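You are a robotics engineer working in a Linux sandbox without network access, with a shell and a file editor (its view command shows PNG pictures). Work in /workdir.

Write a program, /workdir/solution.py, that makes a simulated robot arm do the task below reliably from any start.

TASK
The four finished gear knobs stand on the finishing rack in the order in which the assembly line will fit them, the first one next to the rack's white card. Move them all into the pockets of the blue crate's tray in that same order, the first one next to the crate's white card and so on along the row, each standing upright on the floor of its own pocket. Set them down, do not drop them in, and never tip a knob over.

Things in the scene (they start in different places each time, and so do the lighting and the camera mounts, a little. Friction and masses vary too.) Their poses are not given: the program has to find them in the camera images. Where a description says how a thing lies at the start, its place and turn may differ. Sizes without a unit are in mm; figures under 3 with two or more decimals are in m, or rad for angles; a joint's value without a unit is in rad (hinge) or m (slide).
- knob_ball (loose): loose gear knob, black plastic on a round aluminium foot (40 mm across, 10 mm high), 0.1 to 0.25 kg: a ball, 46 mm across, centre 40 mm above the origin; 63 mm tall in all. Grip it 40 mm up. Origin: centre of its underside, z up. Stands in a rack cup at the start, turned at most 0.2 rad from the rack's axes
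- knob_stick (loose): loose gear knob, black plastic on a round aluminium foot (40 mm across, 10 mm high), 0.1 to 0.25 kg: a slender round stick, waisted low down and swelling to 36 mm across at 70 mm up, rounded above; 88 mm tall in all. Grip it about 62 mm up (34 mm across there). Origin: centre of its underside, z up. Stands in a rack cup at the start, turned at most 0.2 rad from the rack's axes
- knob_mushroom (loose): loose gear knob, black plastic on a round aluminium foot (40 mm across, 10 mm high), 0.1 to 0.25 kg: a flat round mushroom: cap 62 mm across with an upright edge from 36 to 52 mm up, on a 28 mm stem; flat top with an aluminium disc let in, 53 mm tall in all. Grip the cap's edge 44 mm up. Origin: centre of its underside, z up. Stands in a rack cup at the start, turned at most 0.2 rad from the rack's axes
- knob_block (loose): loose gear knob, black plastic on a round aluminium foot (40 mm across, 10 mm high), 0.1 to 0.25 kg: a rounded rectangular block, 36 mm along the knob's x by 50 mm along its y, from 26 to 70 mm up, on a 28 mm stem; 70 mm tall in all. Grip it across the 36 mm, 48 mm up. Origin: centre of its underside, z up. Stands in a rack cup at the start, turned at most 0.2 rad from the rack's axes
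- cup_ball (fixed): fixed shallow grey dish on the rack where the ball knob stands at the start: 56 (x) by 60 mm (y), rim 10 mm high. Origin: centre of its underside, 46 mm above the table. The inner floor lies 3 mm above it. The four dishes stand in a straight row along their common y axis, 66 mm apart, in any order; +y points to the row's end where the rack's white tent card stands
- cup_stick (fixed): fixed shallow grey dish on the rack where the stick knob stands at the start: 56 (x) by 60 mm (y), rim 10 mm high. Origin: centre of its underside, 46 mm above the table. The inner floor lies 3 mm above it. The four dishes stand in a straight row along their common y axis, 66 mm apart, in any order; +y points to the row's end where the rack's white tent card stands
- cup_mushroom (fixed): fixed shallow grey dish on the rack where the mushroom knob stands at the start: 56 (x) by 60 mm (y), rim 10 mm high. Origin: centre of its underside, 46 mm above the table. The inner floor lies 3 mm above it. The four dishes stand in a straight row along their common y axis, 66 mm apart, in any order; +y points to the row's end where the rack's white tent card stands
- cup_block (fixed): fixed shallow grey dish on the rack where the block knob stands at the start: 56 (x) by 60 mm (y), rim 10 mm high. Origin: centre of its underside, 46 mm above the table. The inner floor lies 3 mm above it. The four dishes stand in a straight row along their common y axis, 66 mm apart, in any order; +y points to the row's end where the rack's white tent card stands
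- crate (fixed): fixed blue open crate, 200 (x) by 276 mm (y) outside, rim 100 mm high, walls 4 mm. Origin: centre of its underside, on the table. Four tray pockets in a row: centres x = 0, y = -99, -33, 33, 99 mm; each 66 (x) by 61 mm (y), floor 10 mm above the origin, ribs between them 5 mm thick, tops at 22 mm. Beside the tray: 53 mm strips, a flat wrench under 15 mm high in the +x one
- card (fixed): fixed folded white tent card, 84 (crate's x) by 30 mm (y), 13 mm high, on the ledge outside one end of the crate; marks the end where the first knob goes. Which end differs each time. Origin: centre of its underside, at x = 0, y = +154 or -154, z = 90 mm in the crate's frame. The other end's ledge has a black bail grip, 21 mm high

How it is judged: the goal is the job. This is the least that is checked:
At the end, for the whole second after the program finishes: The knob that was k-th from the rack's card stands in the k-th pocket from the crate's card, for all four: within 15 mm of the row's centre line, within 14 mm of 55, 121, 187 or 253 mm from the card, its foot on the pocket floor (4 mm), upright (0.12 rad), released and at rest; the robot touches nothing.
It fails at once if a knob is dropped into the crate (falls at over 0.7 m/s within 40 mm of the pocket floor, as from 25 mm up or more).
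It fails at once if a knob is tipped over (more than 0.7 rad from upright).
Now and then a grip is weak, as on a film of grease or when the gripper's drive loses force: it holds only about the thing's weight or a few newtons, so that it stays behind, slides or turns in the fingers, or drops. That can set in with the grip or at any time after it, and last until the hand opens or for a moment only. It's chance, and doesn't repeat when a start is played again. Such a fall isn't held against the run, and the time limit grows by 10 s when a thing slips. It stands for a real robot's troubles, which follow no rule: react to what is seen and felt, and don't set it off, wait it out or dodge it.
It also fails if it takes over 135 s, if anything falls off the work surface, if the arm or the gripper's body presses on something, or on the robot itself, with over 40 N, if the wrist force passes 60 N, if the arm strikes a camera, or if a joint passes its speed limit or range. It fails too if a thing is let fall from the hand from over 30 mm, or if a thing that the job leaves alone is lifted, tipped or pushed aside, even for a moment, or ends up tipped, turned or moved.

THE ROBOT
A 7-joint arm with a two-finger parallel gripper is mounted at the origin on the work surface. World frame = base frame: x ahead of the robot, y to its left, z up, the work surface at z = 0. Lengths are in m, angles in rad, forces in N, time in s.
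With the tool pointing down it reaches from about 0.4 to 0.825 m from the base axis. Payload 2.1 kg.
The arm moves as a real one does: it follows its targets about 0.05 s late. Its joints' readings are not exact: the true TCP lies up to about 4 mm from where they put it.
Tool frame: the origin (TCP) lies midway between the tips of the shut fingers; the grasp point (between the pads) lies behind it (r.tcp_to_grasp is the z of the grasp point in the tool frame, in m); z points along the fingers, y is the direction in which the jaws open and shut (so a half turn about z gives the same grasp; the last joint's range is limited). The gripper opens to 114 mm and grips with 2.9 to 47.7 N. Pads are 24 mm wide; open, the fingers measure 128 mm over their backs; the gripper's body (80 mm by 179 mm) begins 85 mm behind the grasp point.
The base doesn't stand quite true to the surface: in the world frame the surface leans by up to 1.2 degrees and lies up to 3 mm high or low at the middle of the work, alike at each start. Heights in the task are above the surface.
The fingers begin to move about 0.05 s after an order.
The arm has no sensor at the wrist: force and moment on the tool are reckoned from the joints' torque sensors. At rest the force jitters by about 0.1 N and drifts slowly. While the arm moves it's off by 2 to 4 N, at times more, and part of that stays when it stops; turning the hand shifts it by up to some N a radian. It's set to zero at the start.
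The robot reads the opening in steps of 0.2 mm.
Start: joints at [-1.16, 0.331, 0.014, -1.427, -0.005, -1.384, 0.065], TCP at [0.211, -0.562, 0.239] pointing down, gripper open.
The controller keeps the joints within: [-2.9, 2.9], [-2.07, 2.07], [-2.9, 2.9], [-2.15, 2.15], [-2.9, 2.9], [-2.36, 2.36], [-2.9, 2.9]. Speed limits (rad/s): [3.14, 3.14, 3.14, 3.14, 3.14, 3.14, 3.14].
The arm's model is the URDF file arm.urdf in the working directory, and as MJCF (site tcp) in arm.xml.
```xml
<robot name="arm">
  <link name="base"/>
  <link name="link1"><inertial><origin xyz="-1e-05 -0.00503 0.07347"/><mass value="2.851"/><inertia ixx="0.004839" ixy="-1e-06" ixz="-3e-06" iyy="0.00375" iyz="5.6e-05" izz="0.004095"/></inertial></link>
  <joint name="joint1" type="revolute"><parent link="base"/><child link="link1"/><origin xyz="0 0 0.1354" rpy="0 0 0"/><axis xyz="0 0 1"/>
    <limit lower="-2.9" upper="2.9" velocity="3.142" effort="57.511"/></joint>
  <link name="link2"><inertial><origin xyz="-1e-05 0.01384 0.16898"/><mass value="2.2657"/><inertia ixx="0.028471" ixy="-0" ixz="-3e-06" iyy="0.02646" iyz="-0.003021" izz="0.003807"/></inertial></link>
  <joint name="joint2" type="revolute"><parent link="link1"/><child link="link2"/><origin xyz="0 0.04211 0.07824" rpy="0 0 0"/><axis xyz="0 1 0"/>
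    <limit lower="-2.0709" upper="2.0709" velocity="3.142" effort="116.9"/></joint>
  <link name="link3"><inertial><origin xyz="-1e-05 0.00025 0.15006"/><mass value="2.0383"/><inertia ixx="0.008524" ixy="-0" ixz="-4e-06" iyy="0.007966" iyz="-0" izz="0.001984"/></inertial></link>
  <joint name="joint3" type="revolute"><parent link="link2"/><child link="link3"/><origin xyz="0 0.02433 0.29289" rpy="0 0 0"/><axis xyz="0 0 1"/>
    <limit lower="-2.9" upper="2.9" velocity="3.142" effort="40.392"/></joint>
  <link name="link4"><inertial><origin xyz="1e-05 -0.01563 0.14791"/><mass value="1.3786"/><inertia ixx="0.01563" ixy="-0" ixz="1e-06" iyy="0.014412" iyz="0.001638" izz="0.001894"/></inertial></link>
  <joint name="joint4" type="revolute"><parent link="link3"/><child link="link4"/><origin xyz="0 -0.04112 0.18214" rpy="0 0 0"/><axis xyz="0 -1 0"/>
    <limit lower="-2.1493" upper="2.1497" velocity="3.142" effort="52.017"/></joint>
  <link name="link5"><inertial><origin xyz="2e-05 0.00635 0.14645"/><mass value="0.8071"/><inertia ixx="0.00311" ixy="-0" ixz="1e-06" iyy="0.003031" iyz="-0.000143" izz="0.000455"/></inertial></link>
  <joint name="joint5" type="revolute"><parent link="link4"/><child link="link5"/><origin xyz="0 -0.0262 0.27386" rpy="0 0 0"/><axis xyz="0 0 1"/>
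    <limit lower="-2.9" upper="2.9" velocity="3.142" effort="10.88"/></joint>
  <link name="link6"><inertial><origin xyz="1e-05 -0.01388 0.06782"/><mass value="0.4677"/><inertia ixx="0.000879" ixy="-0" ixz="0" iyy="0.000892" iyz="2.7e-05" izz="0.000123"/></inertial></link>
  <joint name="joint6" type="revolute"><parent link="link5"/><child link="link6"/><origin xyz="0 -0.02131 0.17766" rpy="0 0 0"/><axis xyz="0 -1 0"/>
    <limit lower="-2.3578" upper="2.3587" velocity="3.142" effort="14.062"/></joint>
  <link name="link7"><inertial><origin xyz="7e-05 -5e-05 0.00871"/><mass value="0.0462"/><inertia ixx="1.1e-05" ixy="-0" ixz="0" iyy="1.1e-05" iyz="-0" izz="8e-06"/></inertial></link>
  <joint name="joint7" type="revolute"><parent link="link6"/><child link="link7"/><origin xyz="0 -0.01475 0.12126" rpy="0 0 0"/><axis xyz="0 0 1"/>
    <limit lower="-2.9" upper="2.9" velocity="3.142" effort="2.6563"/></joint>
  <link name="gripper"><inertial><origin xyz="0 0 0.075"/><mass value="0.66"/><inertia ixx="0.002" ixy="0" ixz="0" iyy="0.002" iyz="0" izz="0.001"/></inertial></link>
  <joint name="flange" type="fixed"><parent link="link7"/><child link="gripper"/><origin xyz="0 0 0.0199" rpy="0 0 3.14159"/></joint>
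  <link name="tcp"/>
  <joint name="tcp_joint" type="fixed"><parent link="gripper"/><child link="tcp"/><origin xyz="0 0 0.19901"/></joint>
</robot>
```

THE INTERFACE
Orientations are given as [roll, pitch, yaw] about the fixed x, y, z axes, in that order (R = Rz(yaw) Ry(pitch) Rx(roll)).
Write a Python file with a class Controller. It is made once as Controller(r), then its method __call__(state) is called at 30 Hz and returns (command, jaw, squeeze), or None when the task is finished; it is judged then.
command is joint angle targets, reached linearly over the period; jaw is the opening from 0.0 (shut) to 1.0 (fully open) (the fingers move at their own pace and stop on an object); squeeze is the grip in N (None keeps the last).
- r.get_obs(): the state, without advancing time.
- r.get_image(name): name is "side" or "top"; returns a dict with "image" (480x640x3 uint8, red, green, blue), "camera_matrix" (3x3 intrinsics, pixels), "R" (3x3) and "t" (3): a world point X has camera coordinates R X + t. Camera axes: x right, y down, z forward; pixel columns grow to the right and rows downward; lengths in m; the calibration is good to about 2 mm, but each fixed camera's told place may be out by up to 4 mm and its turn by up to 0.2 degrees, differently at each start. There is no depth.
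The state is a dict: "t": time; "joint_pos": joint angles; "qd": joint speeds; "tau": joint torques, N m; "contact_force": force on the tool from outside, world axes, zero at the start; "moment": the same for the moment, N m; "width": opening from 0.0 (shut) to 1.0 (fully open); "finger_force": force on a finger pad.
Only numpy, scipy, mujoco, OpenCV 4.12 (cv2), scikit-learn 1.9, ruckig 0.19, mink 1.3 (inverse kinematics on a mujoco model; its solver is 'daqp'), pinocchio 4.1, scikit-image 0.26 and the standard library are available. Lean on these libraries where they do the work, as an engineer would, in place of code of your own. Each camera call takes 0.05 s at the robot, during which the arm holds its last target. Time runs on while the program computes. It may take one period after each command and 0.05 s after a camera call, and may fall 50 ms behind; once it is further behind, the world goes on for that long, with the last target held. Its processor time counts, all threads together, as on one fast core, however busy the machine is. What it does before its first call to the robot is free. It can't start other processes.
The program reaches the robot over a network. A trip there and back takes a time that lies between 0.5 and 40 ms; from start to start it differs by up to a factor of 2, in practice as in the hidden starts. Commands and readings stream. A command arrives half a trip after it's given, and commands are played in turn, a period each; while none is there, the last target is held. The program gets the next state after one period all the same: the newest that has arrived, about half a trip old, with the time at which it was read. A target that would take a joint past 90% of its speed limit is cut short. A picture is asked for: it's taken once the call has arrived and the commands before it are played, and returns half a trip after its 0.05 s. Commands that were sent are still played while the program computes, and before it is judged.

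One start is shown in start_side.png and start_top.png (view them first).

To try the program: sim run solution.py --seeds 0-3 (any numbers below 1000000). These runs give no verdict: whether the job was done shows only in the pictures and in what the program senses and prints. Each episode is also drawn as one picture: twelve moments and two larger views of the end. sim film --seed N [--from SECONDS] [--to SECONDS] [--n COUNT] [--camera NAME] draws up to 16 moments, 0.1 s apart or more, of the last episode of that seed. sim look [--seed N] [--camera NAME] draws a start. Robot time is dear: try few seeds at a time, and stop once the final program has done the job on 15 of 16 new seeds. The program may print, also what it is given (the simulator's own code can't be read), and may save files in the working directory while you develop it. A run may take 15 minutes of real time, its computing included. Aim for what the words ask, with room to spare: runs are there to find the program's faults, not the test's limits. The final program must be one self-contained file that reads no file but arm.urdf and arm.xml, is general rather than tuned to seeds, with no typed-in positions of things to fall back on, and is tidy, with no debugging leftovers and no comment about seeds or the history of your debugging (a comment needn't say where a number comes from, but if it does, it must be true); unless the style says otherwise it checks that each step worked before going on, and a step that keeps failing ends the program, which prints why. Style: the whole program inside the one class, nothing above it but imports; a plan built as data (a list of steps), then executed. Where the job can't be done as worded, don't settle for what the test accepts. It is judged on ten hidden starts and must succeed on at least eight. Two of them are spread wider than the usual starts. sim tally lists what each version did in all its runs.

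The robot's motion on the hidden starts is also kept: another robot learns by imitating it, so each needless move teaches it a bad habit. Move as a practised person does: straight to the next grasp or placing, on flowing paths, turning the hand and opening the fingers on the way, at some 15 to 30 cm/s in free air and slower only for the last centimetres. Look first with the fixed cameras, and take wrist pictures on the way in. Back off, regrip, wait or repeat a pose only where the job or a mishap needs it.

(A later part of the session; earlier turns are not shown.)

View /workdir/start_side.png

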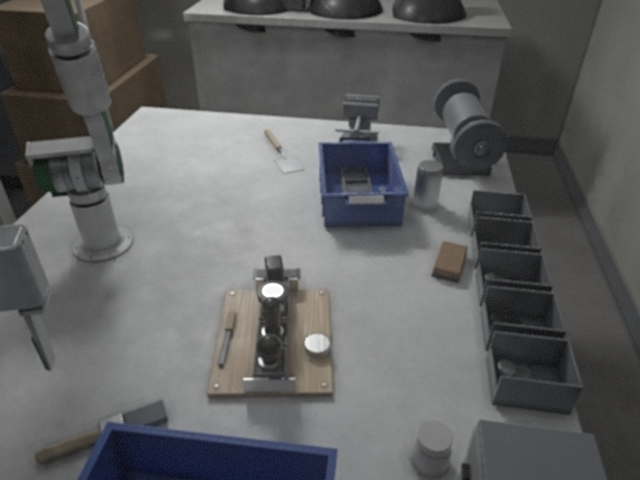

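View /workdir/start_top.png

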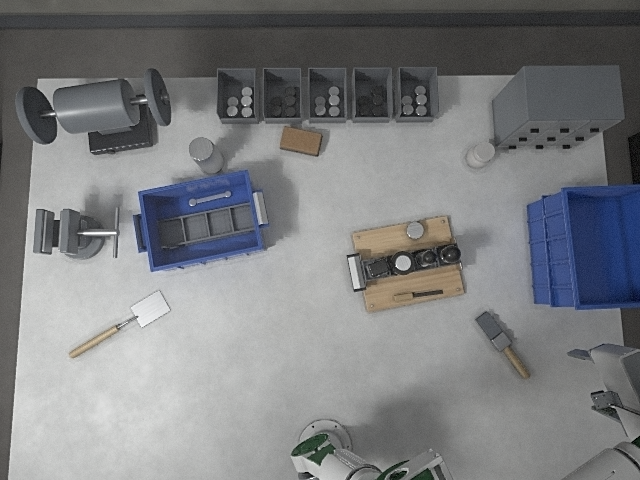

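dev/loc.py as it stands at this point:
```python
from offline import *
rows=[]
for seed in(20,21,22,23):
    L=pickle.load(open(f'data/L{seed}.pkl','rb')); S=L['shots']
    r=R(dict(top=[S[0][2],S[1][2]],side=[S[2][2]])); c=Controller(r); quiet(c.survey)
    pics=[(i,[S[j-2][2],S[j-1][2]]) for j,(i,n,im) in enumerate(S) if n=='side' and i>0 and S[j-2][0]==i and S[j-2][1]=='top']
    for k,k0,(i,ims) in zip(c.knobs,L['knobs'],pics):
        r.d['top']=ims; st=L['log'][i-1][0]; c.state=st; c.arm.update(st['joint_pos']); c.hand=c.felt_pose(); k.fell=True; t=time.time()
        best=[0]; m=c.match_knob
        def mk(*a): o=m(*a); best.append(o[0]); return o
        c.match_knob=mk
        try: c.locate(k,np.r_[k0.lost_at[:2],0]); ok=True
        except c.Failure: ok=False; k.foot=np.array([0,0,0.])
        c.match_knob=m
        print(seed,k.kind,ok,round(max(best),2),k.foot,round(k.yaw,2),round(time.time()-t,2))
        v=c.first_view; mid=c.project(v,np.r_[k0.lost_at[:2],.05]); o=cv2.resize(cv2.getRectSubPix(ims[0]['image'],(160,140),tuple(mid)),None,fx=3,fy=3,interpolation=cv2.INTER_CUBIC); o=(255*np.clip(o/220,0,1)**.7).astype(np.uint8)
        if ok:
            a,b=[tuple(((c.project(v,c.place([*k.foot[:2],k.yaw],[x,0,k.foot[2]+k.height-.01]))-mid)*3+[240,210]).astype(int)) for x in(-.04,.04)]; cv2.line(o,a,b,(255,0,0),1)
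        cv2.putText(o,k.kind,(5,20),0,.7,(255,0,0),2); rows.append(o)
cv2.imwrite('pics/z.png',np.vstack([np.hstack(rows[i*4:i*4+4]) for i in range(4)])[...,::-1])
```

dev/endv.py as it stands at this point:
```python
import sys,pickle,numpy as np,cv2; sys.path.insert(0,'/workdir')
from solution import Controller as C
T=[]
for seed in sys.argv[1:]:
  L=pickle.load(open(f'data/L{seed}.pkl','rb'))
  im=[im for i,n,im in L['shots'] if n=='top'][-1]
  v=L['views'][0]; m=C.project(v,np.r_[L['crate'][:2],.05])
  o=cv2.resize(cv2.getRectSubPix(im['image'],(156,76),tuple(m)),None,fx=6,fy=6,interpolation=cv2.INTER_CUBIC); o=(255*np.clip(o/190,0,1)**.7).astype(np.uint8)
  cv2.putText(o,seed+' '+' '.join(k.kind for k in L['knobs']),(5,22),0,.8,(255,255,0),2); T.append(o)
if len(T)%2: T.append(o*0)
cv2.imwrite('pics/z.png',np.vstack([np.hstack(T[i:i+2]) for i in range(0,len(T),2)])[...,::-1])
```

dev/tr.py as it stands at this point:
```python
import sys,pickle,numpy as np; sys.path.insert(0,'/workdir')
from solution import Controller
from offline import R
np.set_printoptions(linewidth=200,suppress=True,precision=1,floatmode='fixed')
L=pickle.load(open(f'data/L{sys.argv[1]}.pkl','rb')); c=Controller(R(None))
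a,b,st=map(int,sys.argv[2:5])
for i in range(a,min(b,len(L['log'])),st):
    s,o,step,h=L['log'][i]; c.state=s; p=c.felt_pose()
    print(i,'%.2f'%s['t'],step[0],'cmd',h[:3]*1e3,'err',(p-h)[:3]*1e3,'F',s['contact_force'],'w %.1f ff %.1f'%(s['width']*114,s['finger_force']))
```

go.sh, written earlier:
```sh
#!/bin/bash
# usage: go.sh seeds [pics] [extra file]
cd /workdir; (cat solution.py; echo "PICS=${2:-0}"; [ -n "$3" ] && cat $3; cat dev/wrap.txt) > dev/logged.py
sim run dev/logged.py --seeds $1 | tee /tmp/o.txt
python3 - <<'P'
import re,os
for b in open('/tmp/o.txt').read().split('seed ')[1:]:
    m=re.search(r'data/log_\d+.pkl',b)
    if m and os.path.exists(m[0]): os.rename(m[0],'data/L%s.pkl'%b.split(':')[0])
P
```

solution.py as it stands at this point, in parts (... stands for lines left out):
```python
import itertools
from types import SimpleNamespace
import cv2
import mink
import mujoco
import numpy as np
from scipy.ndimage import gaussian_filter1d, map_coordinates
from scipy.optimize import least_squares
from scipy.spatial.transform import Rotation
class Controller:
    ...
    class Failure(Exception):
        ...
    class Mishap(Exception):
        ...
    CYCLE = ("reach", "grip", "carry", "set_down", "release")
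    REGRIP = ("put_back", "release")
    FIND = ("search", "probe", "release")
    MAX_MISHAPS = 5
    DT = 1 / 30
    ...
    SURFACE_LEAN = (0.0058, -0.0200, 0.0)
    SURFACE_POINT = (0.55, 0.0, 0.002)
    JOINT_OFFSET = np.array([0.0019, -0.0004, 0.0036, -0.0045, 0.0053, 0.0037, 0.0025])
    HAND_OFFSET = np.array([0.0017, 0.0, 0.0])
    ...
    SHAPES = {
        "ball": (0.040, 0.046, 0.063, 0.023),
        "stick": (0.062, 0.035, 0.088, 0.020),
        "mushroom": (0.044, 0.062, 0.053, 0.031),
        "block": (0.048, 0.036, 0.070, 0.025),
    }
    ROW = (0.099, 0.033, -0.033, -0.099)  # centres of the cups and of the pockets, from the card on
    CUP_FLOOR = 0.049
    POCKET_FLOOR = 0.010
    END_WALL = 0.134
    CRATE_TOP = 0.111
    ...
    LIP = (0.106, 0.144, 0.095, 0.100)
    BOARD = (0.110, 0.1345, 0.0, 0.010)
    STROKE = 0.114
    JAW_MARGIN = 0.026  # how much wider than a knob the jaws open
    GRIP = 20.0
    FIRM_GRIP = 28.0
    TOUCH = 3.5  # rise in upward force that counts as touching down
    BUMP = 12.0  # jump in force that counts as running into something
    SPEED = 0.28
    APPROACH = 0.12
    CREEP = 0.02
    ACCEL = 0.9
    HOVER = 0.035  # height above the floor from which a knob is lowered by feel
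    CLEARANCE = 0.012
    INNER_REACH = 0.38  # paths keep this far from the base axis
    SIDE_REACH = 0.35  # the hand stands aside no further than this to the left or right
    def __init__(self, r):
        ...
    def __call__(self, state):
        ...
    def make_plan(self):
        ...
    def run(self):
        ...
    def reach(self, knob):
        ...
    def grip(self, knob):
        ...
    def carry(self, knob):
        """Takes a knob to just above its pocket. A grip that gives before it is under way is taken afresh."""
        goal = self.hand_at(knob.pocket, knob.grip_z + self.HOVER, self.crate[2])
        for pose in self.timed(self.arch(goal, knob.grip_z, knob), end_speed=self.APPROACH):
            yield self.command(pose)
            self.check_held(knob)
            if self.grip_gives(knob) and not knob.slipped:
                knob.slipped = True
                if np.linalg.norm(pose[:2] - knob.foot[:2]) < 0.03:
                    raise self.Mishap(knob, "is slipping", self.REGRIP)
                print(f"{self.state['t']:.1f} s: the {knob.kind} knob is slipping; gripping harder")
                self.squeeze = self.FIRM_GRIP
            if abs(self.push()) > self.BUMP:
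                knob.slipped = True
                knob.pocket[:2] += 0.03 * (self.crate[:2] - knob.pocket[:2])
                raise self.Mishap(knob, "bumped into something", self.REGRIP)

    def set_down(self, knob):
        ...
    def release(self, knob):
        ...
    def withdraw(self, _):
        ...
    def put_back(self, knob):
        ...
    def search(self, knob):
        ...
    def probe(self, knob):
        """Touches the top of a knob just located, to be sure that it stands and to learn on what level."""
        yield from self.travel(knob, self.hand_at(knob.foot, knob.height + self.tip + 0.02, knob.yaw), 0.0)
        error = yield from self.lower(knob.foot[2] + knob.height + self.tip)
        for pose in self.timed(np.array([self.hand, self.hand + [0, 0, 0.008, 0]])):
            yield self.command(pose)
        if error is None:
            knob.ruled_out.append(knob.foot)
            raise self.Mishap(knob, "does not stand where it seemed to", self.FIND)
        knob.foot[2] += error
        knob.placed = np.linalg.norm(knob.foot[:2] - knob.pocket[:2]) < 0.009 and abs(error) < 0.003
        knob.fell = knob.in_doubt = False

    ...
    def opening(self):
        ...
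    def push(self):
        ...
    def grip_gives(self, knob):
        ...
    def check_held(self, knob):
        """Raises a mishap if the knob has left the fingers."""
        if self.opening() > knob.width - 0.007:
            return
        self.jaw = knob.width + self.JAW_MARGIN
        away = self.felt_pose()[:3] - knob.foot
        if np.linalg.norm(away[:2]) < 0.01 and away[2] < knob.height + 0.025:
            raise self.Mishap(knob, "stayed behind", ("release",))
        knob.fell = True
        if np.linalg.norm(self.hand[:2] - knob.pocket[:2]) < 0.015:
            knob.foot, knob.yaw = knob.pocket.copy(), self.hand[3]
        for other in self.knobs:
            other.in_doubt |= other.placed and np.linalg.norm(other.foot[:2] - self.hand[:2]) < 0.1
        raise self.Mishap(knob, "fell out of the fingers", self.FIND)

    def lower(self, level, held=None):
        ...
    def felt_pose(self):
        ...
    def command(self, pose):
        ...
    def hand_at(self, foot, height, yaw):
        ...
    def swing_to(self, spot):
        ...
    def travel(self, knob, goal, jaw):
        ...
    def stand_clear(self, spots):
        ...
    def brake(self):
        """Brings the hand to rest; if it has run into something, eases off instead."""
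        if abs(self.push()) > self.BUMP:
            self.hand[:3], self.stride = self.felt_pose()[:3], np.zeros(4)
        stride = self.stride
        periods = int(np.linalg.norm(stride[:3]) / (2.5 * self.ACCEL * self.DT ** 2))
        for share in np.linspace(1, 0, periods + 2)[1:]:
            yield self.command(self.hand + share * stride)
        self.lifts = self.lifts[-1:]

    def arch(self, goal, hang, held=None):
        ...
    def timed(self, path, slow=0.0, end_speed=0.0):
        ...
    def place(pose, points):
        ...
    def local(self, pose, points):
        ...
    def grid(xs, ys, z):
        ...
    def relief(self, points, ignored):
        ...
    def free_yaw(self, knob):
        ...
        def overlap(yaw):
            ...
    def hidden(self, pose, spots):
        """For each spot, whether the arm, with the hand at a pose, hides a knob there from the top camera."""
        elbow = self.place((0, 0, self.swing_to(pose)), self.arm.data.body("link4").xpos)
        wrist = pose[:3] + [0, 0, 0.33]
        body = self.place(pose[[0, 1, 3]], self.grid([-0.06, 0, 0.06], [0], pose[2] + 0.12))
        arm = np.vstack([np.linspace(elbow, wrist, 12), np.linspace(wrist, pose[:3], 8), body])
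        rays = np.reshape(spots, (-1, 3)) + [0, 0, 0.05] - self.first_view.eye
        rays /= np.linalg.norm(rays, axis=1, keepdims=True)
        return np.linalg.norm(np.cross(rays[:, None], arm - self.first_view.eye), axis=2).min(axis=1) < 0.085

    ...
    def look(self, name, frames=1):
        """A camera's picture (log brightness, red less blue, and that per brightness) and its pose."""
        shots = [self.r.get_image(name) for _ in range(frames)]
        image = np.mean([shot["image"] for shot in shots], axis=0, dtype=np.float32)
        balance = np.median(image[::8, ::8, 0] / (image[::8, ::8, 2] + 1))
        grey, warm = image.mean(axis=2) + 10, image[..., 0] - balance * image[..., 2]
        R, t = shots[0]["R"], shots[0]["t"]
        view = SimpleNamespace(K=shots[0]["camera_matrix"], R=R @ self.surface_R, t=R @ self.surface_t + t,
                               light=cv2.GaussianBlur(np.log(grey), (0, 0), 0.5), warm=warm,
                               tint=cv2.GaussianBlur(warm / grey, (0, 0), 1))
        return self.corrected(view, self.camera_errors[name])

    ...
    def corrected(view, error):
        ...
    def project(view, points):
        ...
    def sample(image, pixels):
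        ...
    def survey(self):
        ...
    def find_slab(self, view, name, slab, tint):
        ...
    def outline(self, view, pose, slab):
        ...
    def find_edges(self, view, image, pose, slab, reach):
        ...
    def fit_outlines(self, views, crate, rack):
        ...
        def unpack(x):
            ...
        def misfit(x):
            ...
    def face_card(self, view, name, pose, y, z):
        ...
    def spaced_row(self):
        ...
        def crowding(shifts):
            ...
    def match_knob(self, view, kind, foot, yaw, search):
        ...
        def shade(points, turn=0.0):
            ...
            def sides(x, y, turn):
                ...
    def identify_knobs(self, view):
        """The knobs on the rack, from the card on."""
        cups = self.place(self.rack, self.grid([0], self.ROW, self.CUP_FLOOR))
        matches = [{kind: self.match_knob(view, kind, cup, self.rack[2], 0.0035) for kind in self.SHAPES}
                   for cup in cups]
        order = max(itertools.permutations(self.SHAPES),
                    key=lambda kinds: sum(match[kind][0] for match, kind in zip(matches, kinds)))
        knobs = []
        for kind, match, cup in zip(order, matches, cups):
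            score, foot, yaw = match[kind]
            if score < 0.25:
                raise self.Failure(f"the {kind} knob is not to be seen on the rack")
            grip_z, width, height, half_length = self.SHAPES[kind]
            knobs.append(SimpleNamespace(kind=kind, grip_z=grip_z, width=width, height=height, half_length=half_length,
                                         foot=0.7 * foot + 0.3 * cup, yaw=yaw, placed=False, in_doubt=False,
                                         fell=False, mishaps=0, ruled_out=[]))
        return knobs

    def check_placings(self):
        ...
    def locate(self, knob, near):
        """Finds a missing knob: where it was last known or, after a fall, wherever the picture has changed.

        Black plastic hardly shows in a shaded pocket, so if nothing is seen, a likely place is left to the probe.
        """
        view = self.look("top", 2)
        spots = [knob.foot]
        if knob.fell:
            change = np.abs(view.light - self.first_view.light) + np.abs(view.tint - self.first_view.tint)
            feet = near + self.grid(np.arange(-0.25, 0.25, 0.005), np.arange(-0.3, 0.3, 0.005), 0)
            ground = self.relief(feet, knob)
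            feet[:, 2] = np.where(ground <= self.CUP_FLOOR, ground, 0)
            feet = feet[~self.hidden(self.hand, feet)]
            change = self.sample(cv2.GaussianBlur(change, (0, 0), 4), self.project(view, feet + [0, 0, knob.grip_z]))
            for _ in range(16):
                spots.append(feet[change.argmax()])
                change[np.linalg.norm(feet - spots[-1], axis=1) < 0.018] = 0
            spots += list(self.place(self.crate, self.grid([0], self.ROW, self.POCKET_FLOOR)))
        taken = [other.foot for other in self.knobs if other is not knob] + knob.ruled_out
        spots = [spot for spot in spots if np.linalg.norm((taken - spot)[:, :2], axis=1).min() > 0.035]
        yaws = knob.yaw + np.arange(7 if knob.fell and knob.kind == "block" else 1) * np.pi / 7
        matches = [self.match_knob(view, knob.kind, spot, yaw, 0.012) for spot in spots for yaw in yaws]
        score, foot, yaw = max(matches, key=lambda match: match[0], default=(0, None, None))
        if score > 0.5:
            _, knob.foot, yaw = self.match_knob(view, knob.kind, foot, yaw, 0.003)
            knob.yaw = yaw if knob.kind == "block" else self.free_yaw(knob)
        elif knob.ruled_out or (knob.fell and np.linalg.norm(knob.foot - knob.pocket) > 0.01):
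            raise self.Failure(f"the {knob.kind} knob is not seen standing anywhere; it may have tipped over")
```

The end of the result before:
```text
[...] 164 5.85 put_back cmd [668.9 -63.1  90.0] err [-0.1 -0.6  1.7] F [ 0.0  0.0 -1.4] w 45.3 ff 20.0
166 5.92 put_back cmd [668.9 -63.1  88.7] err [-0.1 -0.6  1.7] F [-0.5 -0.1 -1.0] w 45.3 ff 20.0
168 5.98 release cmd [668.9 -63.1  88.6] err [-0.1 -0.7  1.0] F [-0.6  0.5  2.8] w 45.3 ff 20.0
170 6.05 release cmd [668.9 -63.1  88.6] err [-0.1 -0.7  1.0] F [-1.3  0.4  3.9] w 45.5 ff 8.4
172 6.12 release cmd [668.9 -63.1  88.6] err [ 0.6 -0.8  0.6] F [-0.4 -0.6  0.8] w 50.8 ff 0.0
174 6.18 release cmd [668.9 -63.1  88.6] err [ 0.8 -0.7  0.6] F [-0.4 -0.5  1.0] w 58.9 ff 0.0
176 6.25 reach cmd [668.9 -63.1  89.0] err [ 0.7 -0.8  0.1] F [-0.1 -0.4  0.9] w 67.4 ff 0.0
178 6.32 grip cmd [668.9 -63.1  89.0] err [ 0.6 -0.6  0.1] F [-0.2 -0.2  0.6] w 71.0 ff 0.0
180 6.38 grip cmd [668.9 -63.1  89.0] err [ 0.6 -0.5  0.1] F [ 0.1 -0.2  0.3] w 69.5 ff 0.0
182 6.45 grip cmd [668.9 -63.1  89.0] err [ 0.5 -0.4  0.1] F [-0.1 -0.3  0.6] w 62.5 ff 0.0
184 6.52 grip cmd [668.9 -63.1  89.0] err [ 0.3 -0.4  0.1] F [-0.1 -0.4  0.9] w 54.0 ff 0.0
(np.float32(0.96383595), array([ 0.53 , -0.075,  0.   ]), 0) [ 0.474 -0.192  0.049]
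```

```bash
cd /workdir; python3 - <<'E'
s=open('solution.py').read()
s=s.replace("away[2] < knob.height + 0.025","away[2] < knob.height + 0.055")
s=s.replace("for _ in range(16):\n                spots","for _ in range(12 if knob.kind == \"block\" else 80):\n                spots")
s=s.replace(".min(axis=1) < 0.085",".min(axis=1) < 0.1")
open('solution.py','w').write(s)
E
python3 dev/loc.py | grep "mush\|ball"
cat > /tmp/c.txt <<'E'
_reach=Controller.reach
def _high(s,k):
    d=0 if k.mishaps else dict(ball=.008,stick=.014,mushroom=.013,block=.025)[k.kind]
    k.foot[2]+=d
    yield from _reach(s,k)
    k.foot[2]-=d
Controller.reach=_high
E
cat > /tmp/d.txt <<'E'
_carry=Controller.carry
def _stray(s,k):
    i=[x.kind for x in s.knobs].index(k.kind)
    if k.mishaps or i==2:
        yield from _carry(s,k); return
    spot=[s.place(s.crate,[-.066,.02,.004]),s.place(s.rack,[-.15,-.06 if s.rack[0]<.6 else .06,0]) if s.rack[0]>.57 else s.place(s.rack,[.15,0,0]),0,s.place(s.crate,[0.004,-.097,.01])][i]
    g=s.hand_at(spot,k.grip_z+.008,s.crate[2]+[1.57,.7,0,.3][i])
    for p in s.timed(s.arch(g,k.grip_z,k),slow=.03): yield s.command(p)
    s.jaw=k.width+.02
    for _ in range(8): yield s.command(s.hand)
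    for p in s.timed(np.array([s.hand,s.hand+[0,0,.12,0]])): yield s.command(p)
    print('left',k.kind,spot.round(3)); k.fell=True
    raise s.Mishap(k,'fell (test)',s.FIND)
Controller.carry=_stray
E
dev/go.sh 32-33 0 /tmp/c.txt | grep -v "picture\|data/log\|printed"; dev/go.sh 34-35 0 /tmp/d.txt | grep -v "picture\|data/log\|printed"; python3 dev/endv.py 32 33 34 35
```

View /workdir/pics/z.png

```text
20 mushroom True 0.96 [0.441 0.12  0.01 ] -1.21 0.11
20 ball True 0.89 [ 0.499 -0.218  0.01 ] 0.01 0.22
21 mushroom False 0.24 [0. 0. 0.] -0.17 0.11
21 ball True 0.51 [0.55  0.394 0.01 ] -0.17 0.18
22 mushroom False 0.36 [0. 0. 0.] 0.06 0.15
22 ball True 0.95 [ 0.531 -0.246  0.004] -1.16 0.26
23 mushroom True 0.97 [ 0.531 -0.074  0.   ] -0.33 0.17
23 ball True 1.0 [ 0.518 -0.249  0.01 ] -1.73 0.2
seed 32: ran (33.79 s, 0.19 s of it while the program computed)
  peaks (forces smoothed over 0.04 s; joint_speed as a share of its limit): {'wrist_N': 16.06, 'joint_speed': 0.26}
    Order from the card: stick, block, ball, mushroom
      down stick 14.4 doubt True
      down block 25.2 doubt True
    15.8 s: the block knob is not seen standing in its pocket
       search block [ 0.579 -0.132  0.01 ] -3.07 False
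       probe block [ 0.579 -0.132  0.012] -3.07 True
      down ball 8.6 doubt True
      down mushroom 13.5 doubt True
    All four knobs are set down in their pockets.
seed 33: ran (29.7 s, 0.17 s of it while the program computed)
  peaks (forces smoothed over 0.04 s; joint_speed as a share of its limit): {'wrist_N': 17.08, 'joint_speed': 0.25}
    Order from the card: ball, block, mushroom, stick
      down ball 8.6 doubt True
      down block 25.2 doubt True
      down mushroom 13.5 doubt True
    25.3 s: the stick knob is slipping; gripping harder
      down stick 17.5 doubt True
    All four knobs are set down in their pockets.
2 run
seed 34: ran (53.9 s, 1.59 s of it while the program computed)
  peaks (forces smoothed over 0.04 s; joint_speed as a share of its limit): {'wrist_N': 8.33, 'joint_speed': 0.52}
    Order from the card: ball, block, mushroom, stick
    left ball [0.373 0.3   0.004]
    7.9 s: the ball knob fell (test)
       search ball [0.373 0.297 0.004] -1.16 False
       probe ball [0.373 0.297 0.006] -1.16 False
    left block [ 0.629 -0.059  0.   ]
    23.5 s: the block knob fell (test)
       search block [ 0.628 -0.058  0.   ] 0.83 False
       probe block [ 0.628 -0.058  0.002] 0.83 False
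    left stick [0.461 0.195 0.01 ]
    47.5 s: the stick knob fell (test)
       search stick [0.46  0.192 0.01 ] 0.06 False
       probe stick [0.46  0.192 0.012] 0.06 True
    All four knobs are set down in their pockets.
seed 35: ran (57.31 s, 2.31 s of it while the program computed)
  peaks (forces smoothed over 0.04 s; joint_speed as a share of its limit): {'wrist_N': 6.19, 'joint_speed': 0.5}
    Order from the card: ball, block, mushroom, stick
    left ball [ 0.479 -0.09   0.004]
    9.7 s: the ball knob fell (test)
       search ball [ 0.479 -0.086  0.004] -1.22 False
       probe ball [ 0.479 -0.086  0.006] -1.22 False
    left block [0.671 0.302 0.   ]
    24.6 s: the block knob fell (test)
       search block [0.671 0.304 0.   ] 0.87 False
       probe block [0.671 0.304 0.002] 0.87 False
    39.2 s: the mushroom knob is slipping
    left stick [ 0.567 -0.194  0.01 ]
    51.1 s: the stick knob fell (test)
       search stick [ 0.568 -0.193  0.01 ] 0.18 False
       probe stick [ 0.568 -0.193  0.012] 0.18 True
    All four knobs are set down in their pockets.
2 run
```

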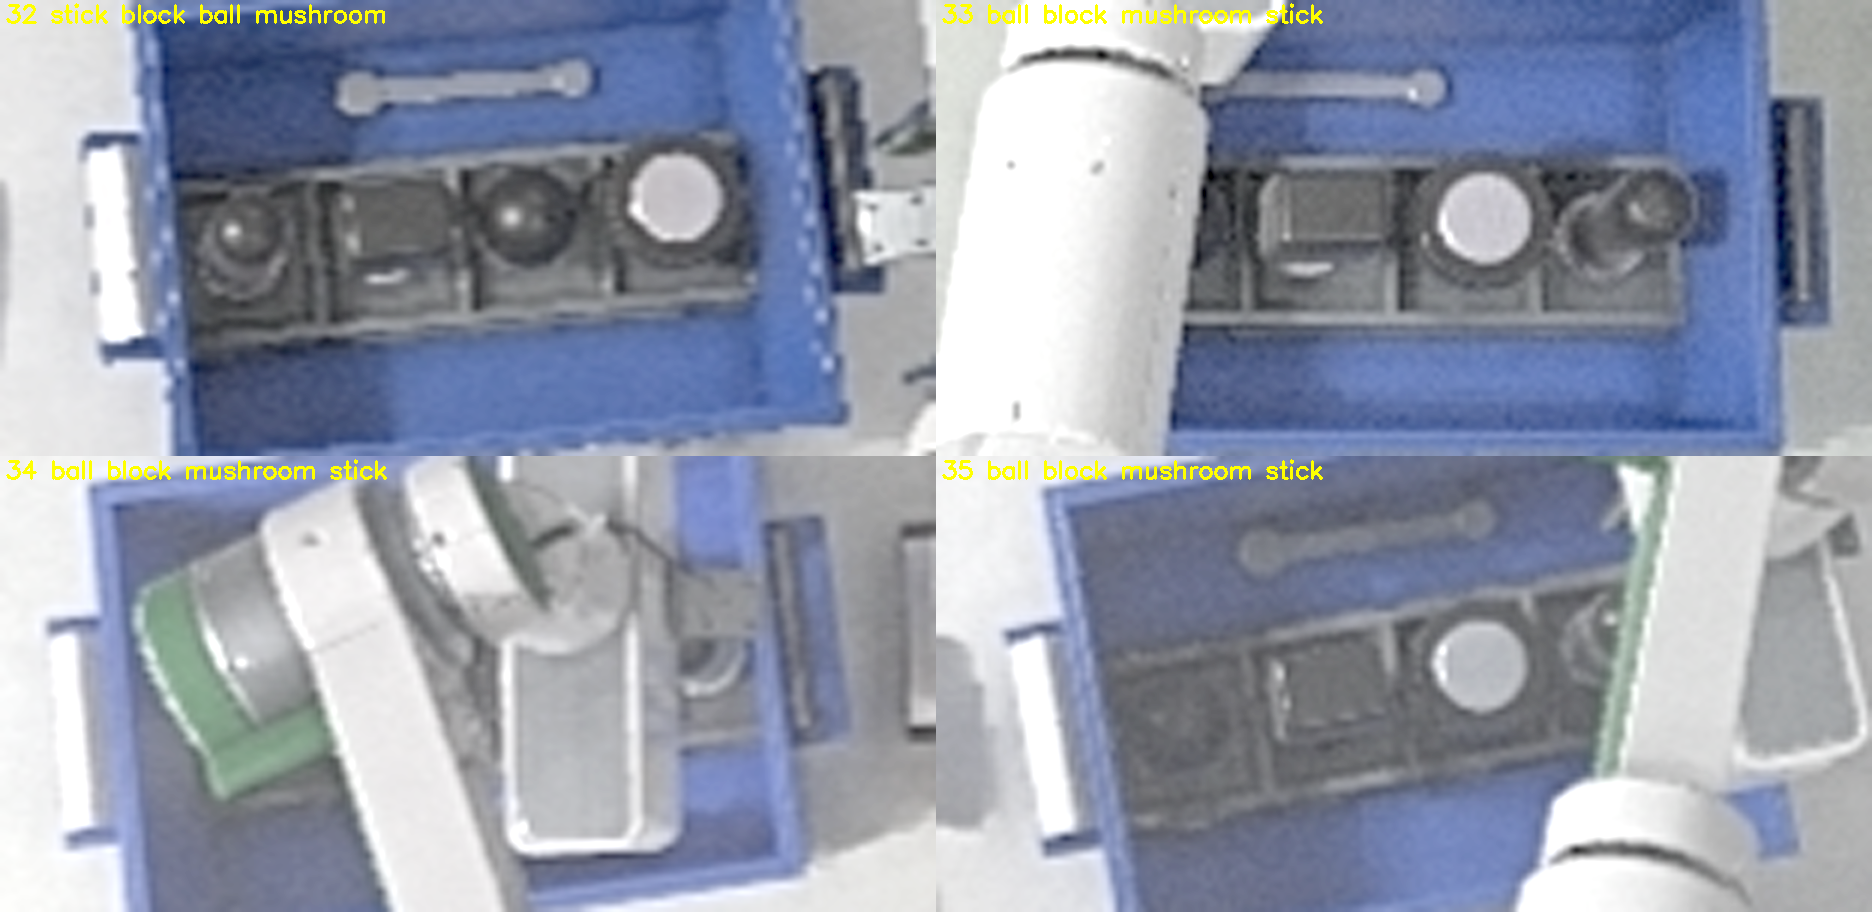

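```bash
cd /workdir; cat > dev/noise.py <<'E'
import sys,pickle,numpy as np,itertools
R={}
for seed in sys.argv[1:]:
    L=pickle.load(open(f'/workdir/data/L{seed}.pkl','rb'))['log']; F=np.array([l[0]['contact_force'][2] for l in L])
    P=np.array([F[i]-np.median(F[max(0,i-11):i-1]) if i>2 else 0 for i in range(len(F))])
    for k,g in itertools.groupby(range(len(L)),key=lambda i:L[i][2]):
        g=list(g)
        if k[0]=='set_down' and len(g)>8: R.setdefault('down fast',[]).append(P[g[:min(12,len(g)-3)]].max()); R.setdefault('down all',[]).append(P[g[:-2]].max())
        if k[0]=='carry': R.setdefault('carry',[]).append(abs(P[g]).max())
        if k[0]=='reach': R.setdefault('reach',[]).append(P[g].max())
for k in R: print(k,len(R[k]),np.sort(R[k])[-8:].round(1),np.median(R[k]).round(1))
E
python3 dev/noise.py 24 25 26 27 28 29 30 31 32 33 34 35; python3 dev/tr.py 35 1120 1200 2
```

```text
reach 62 [2.2 2.4 2.4 2.4 2.5 2.6 2.8 3. ] 1.6
carry 61 [5.2 5.3 5.4 5.6 6.1 6.4 6.7 9.2] 4.4
down fast 40 [1.4 1.5 1.5 1.5 1.5 1.5 1.6 1.7] 1.0
down all 40 [1.5 1.5 1.5 1.5 1.6 1.7 1.7 1.7] 1.1
1120 39.96 release cmd [529.5 243.5  85.7] err [-0.3 -0.2 -0.1] F [0.0 3.1 0.7] w 75.4 ff 0.0
1122 40.02 reach cmd [529.5 243.5  85.8] err [-0.3 -0.2 -0.3] F [0.2 3.2 0.7] w 83.9 ff 0.0
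1124 40.09 reach cmd [529.5 243.5  86.9] err [-0.3 -0.1 -1.3] F [0.2 3.2 0.8] w 87.1 ff 0.0
1126 40.16 reach cmd [529.5 243.5  89.9] err [-0.3 -0.2 -4.3] F [0.2 3.3 0.8] w 87.7 ff 0.0
1128 40.23 reach cmd [529.5 243.5  92.3] err [-0.5 -0.2 -6.6] F [ 0.3  3.3 -0.1] w 87.9 ff 0.0
1130 40.29 grip cmd [529.5 243.5  93.0] err [-2.1 -1.2 -5.2] F [-0.6  3.5 -0.3] w 87.9 ff 0.0
1132 40.36 grip cmd [529.5 243.5  93.0] err [-2.9 -1.6 -3.2] F [-1.4  2.5 -0.5] w 87.9 ff 0.0
1134 40.42 grip cmd [529.5 243.5  93.0] err [-1.5 -0.9 -2.5] F [-0.8  2.8 -0.3] w 82.4 ff 0.0
1136 40.49 grip cmd [529.5 243.5  93.0] err [-0.2 -0.1 -1.9] F [-1.1  2.6  0.4] w 74.4 ff 0.0
1138 40.56 grip cmd [529.5 243.5  93.0] err [ 0.4  0.2 -1.3] F [-1.3  3.0 -0.4] w 65.7 ff 0.0
1140 40.62 carry cmd [529.5 243.5  93.1] err [-0.9 -0.4 -1.2] F [-0.6  2.8 -2.0] w 61.9 ff 20.0
1142 40.69 carry cmd [529.5 243.5  94.3] err [-0.7 -0.4 -2.3] F [-0.5  2.6 -2.4] w 61.9 ff 20.0
1144 40.76 carry cmd [529.5 243.5  98.3] err [-0.7 -0.3 -5.6] F [ 0.0  2.7 -2.8] w 61.9 ff 20.0
1146 40.83 carry cmd [529.5 243.5 106.2] err [ -0.6  -0.3 -10.6] F [-0.5  1.5 -3.1] w 61.9 ff 20.0
1148 40.89 carry cmd [529.5 243.5 118.2] err [ -0.7  -0.3 -15.7] F [-0.5  2.4 -2.7] w 61.9 ff 20.0
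1150 40.96 carry cmd [529.5 243.5 134.0] err [ -0.5  -0.4 -20.3] F [-0.2  1.9 -2.0] w 61.9 ff 20.0
1152 41.02 carry cmd [529.5 243.5 152.1] err [ -0.3  -0.3 -23.5] F [-1.2  2.3 -2.6] w 61.9 ff 20.0
1154 41.09 carry cmd [529.5 243.5 170.3] err [  0.1  -0.3 -23.7] F [-0.7  2.2 -2.6] w 61.9 ff 20.0
1156 41.16 carry cmd [529.5 243.5 186.2] err [  0.5  -0.2 -20.8] F [-0.5  1.4 -1.8] w 61.9 ff 20.0
1158 41.23 carry cmd [529.6 243.2 198.6] err [  0.9   0.2 -15.8] F [-0.6  2.1 -2.1] w 61.9 ff 20.0
1160 41.29 carry cmd [529.8 239.4 207.5] err [  0.9   4.1 -11.0] F [-0.4  1.3 -1.1] w 61.9 ff 20.0
1162 41.36 carry cmd [530.3 230.6 213.6] err [ 0.4 12.5 -7.1] F [ 1.0  1.7 -1.1] w 61.9 ff 20.0
1164 41.42 carry cmd [531.2 217.5 218.2] err [-1.8 20.9 -5.3] F [-1.8  3.8 -1.7] w 61.9 ff 20.0
1166 41.49 carry cmd [532.2 200.7 221.8] err [-1.2 24.9 -3.2] F [-1.4  2.3 -0.8] w 61.9 ff 20.0
1168 41.56 carry cmd [533.4 182.4 224.5] err [ 0.3 27.5 -1.1] F [-0.3  3.0 -2.1] w 61.9 ff 20.0
1170 41.62 carry cmd [534.5 163.9 226.4] err [ 0.4 26.9  0.0] F [ 0.2  1.5 -1.9] w 61.9 ff 20.0
1172 41.69 carry cmd [535.7 145.3 227.8] err [ 0.7 26.2  0.7] F [-1.2  3.0 -1.6] w 61.9 ff 20.0
1174 41.76 carry cmd [536.8 126.7 228.9] err [ 0.8 25.5  1.2] F [-0.4  2.4 -1.4] w 61.9 ff 20.0
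1176 41.83 carry cmd [538.0 108.1 229.6] err [ 1.0 24.8  1.6] F [-0.5  2.7 -1.8] w 61.9 ff 20.0
1178 41.89 carry cmd [539.2  89.5 230.1] err [ 1.0 24.3  2.0] F [-0.3  2.0 -1.7] w 61.9 ff 20.0
1180 41.96 carry cmd [540.3  70.9 230.4] err [ 0.9 23.9  2.3] F [ 0.3  2.4 -1.4] w 61.9 ff 20.0
1182 42.02 carry cmd [541.5  52.2 230.5] err [ 0.8 23.6  2.5] F [-2.5  3.4 -1.6] w 61.9 ff 20.0
1184 42.09 carry cmd [542.7  33.6 230.4] err [ 0.5 23.4  2.8] F [-0.8  3.2 -1.3] w 61.9 ff 20.0
1186 42.16 carry cmd [543.8  15.0 230.0] err [ 0.2 23.2  3.1] F [ 0.5  2.3 -1.2] w 61.9 ff 20.0
1188 42.23 carry cmd [545.0  -3.6 229.4] err [-0.0 23.1  3.7] F [-0.9  2.4 -1.9] w 61.9 ff 20.0
1190 42.29 carry cmd [546.1 -22.2 228.5] err [-0.5 22.9  4.5] F [ 0.4  1.5 -0.7] w 61.9 ff 20.0
1192 42.36 carry cmd [547.3 -40.8 227.3] err [-1.6 22.9  4.6] F [-0.1  2.0 -2.3] w 61.9 ff 20.0
1194 42.42 carry cmd [548.5 -59.4 225.7] err [-3.2 23.0  4.7] F [-0.1  2.9 -1.5] w 61.9 ff 20.0
1196 42.49 carry cmd [549.6 -77.9 223.6] err [-4.3 23.3  5.3] F [-0.5  3.1 -2.0] w 61.9 ff 20.0
1198 42.56 carry cmd [550.7 -95.9 220.6] err [-3.8 23.2  6.4] F [ 0.1  2.7 -1.7] w 61.9 ff 20.0
```

```bash
cd /workdir; python3 - <<'E'
s=open('solution.py').read()
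s=s.replace("and abs(error) < 0.003","and abs(error) < 0.0045")
s=s.replace('''            knobs.append(SimpleNamespace(kind=kind, grip_z=grip_z, width=width, height=height, half_length=half_length,
                                         foot=0.7 * foot + 0.3 * cup, yaw=yaw, placed=False, in_doubt=False,
                                         fell=False, mishaps=0, ruled_out=[]))
''','''            knobs.append(SimpleNamespace(
                kind=kind, grip_z=grip_z, width=width, height=height, half_length=half_length,
                foot=0.7 * foot + 0.3 * cup, yaw=yaw, pocket=None, placed=False, in_doubt=False,
                held_width=None, held_force=None, slipped=False, fell=False, mishaps=0, ruled_out=[]))
''')
s=s.replace('''"""A camera's picture (log brightness, red less blue, and that per brightness) and its pose."""''','''"""A camera's pose and picture: log brightness (light), red less blue (warm), and their ratio (tint)."""'''.replace("and their ratio (tint)","warm per brightness (tint)"))
s=s.replace('''        if abs(self.push()) > self.BUMP:
            self.hand[:3]''','''        if abs(self.push()) > self.BUMP:
            self.hand[:3]''')
open('solution.py','w').write(s)
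E
awk 'length>120' solution.py; wc -l solution.py; sim run solution.py --seeds 100-107; sim film --seed 100 --camera x
```

```text
668 solution.py
seed 100: ran (33.04 s, 0.13 s of it while the program computed)
  peaks (forces smoothed over 0.04 s; joint_speed as a share of its limit): {'wrist_N': 8.86, 'joint_speed': 0.25}
  printed:
    Order from the card: block, ball, stick, mushroom
    All four knobs are set down in their pockets.
seed 101: ran (33.94 s, 0.1 s of it while the program computed)
  peaks (forces smoothed over 0.04 s; joint_speed as a share of its limit): {'wrist_N': 7.21, 'joint_speed': 0.27}
  printed:
    Order from the card: block, ball, stick, mushroom
    13.0 s: the ball knob is slipping
    21.9 s: the stick knob is slipping
    All four knobs are set down in their pockets.
seed 102: ran (33.83 s, 0.16 s of it while the program computed)
  peaks (forces smoothed over 0.04 s; joint_speed as a share of its limit): {'wrist_N': 11.62, 'joint_speed': 0.27}
  printed:
    Order from the card: ball, mushroom, block, stick
    All four knobs are set down in their pockets.
seed 103: ran (32.05 s, 0.14 s of it while the program computed)
  peaks (forces smoothed over 0.04 s; joint_speed as a share of its limit): {'wrist_N': 6.93, 'joint_speed': 0.24}
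  printed:
    Order from the card: ball, stick, block, mushroom
    3.4 s: the ball knob is slipping
    All four knobs are set down in their pockets.
seed 104: ran (28.07 s, 0.12 s of it while the program computed)
  peaks (forces smoothed over 0.04 s; joint_speed as a share of its limit): {'wrist_N': 10.2, 'joint_speed': 0.29}
  printed:
    Order from the card: ball, mushroom, block, stick
    All four knobs are set down in their pockets.
seed 105: ran (28.61 s, 0.12 s of it while the program computed)
  peaks (forces smoothed over 0.04 s; joint_speed as a share of its limit): {'wrist_N': 7.93, 'joint_speed': 0.27}
  printed:
    Order from the card: stick, block, ball, mushroom
    14.4 s: the ball knob is slipping
    All four knobs are set down in their pockets.
seed 106: ran (32.85 s, 0.22 s of it while the program computed)
  peaks (forces smoothed over 0.04 s; joint_speed as a share of its limit): {'wrist_N': 6.03, 'joint_speed': 0.25}
  printed:
    Order from the card: ball, mushroom, stick, block
    28.6 s: the block knob is slipping; gripping harder
    All four knobs are set down in their pockets.
seed 107: ran (29.3 s, 0.23 s of it while the program computed)
  peaks (forces smoothed over 0.04 s; joint_speed as a share of its limit): {'wrist_N': 8.28, 'joint_speed': 0.26}
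  printed:
    Order from the card: mushroom, stick, block, ball
    All four knobs are set down in their pockets.
seed 100 drawn, picture: /workdir/pics/film_54_100.png
seed 101 drawn, picture: /workdir/pics/film_54_101.png
seed 102 drawn, picture: /workdir/pics/film_54_102.png
seed 103 drawn, picture: /workdir/pics/film_54_103.png
seed 104 drawn, picture: /workdir/pics/film_54_104.png
seed 105 drawn, picture: /workdir/pics/film_54_105.png
seed 106 drawn, picture: /workdir/pics/film_54_106.png
seed 107 drawn, picture: /workdir/pics/film_54_107.png
8 run
refused: cameras: side, top
```

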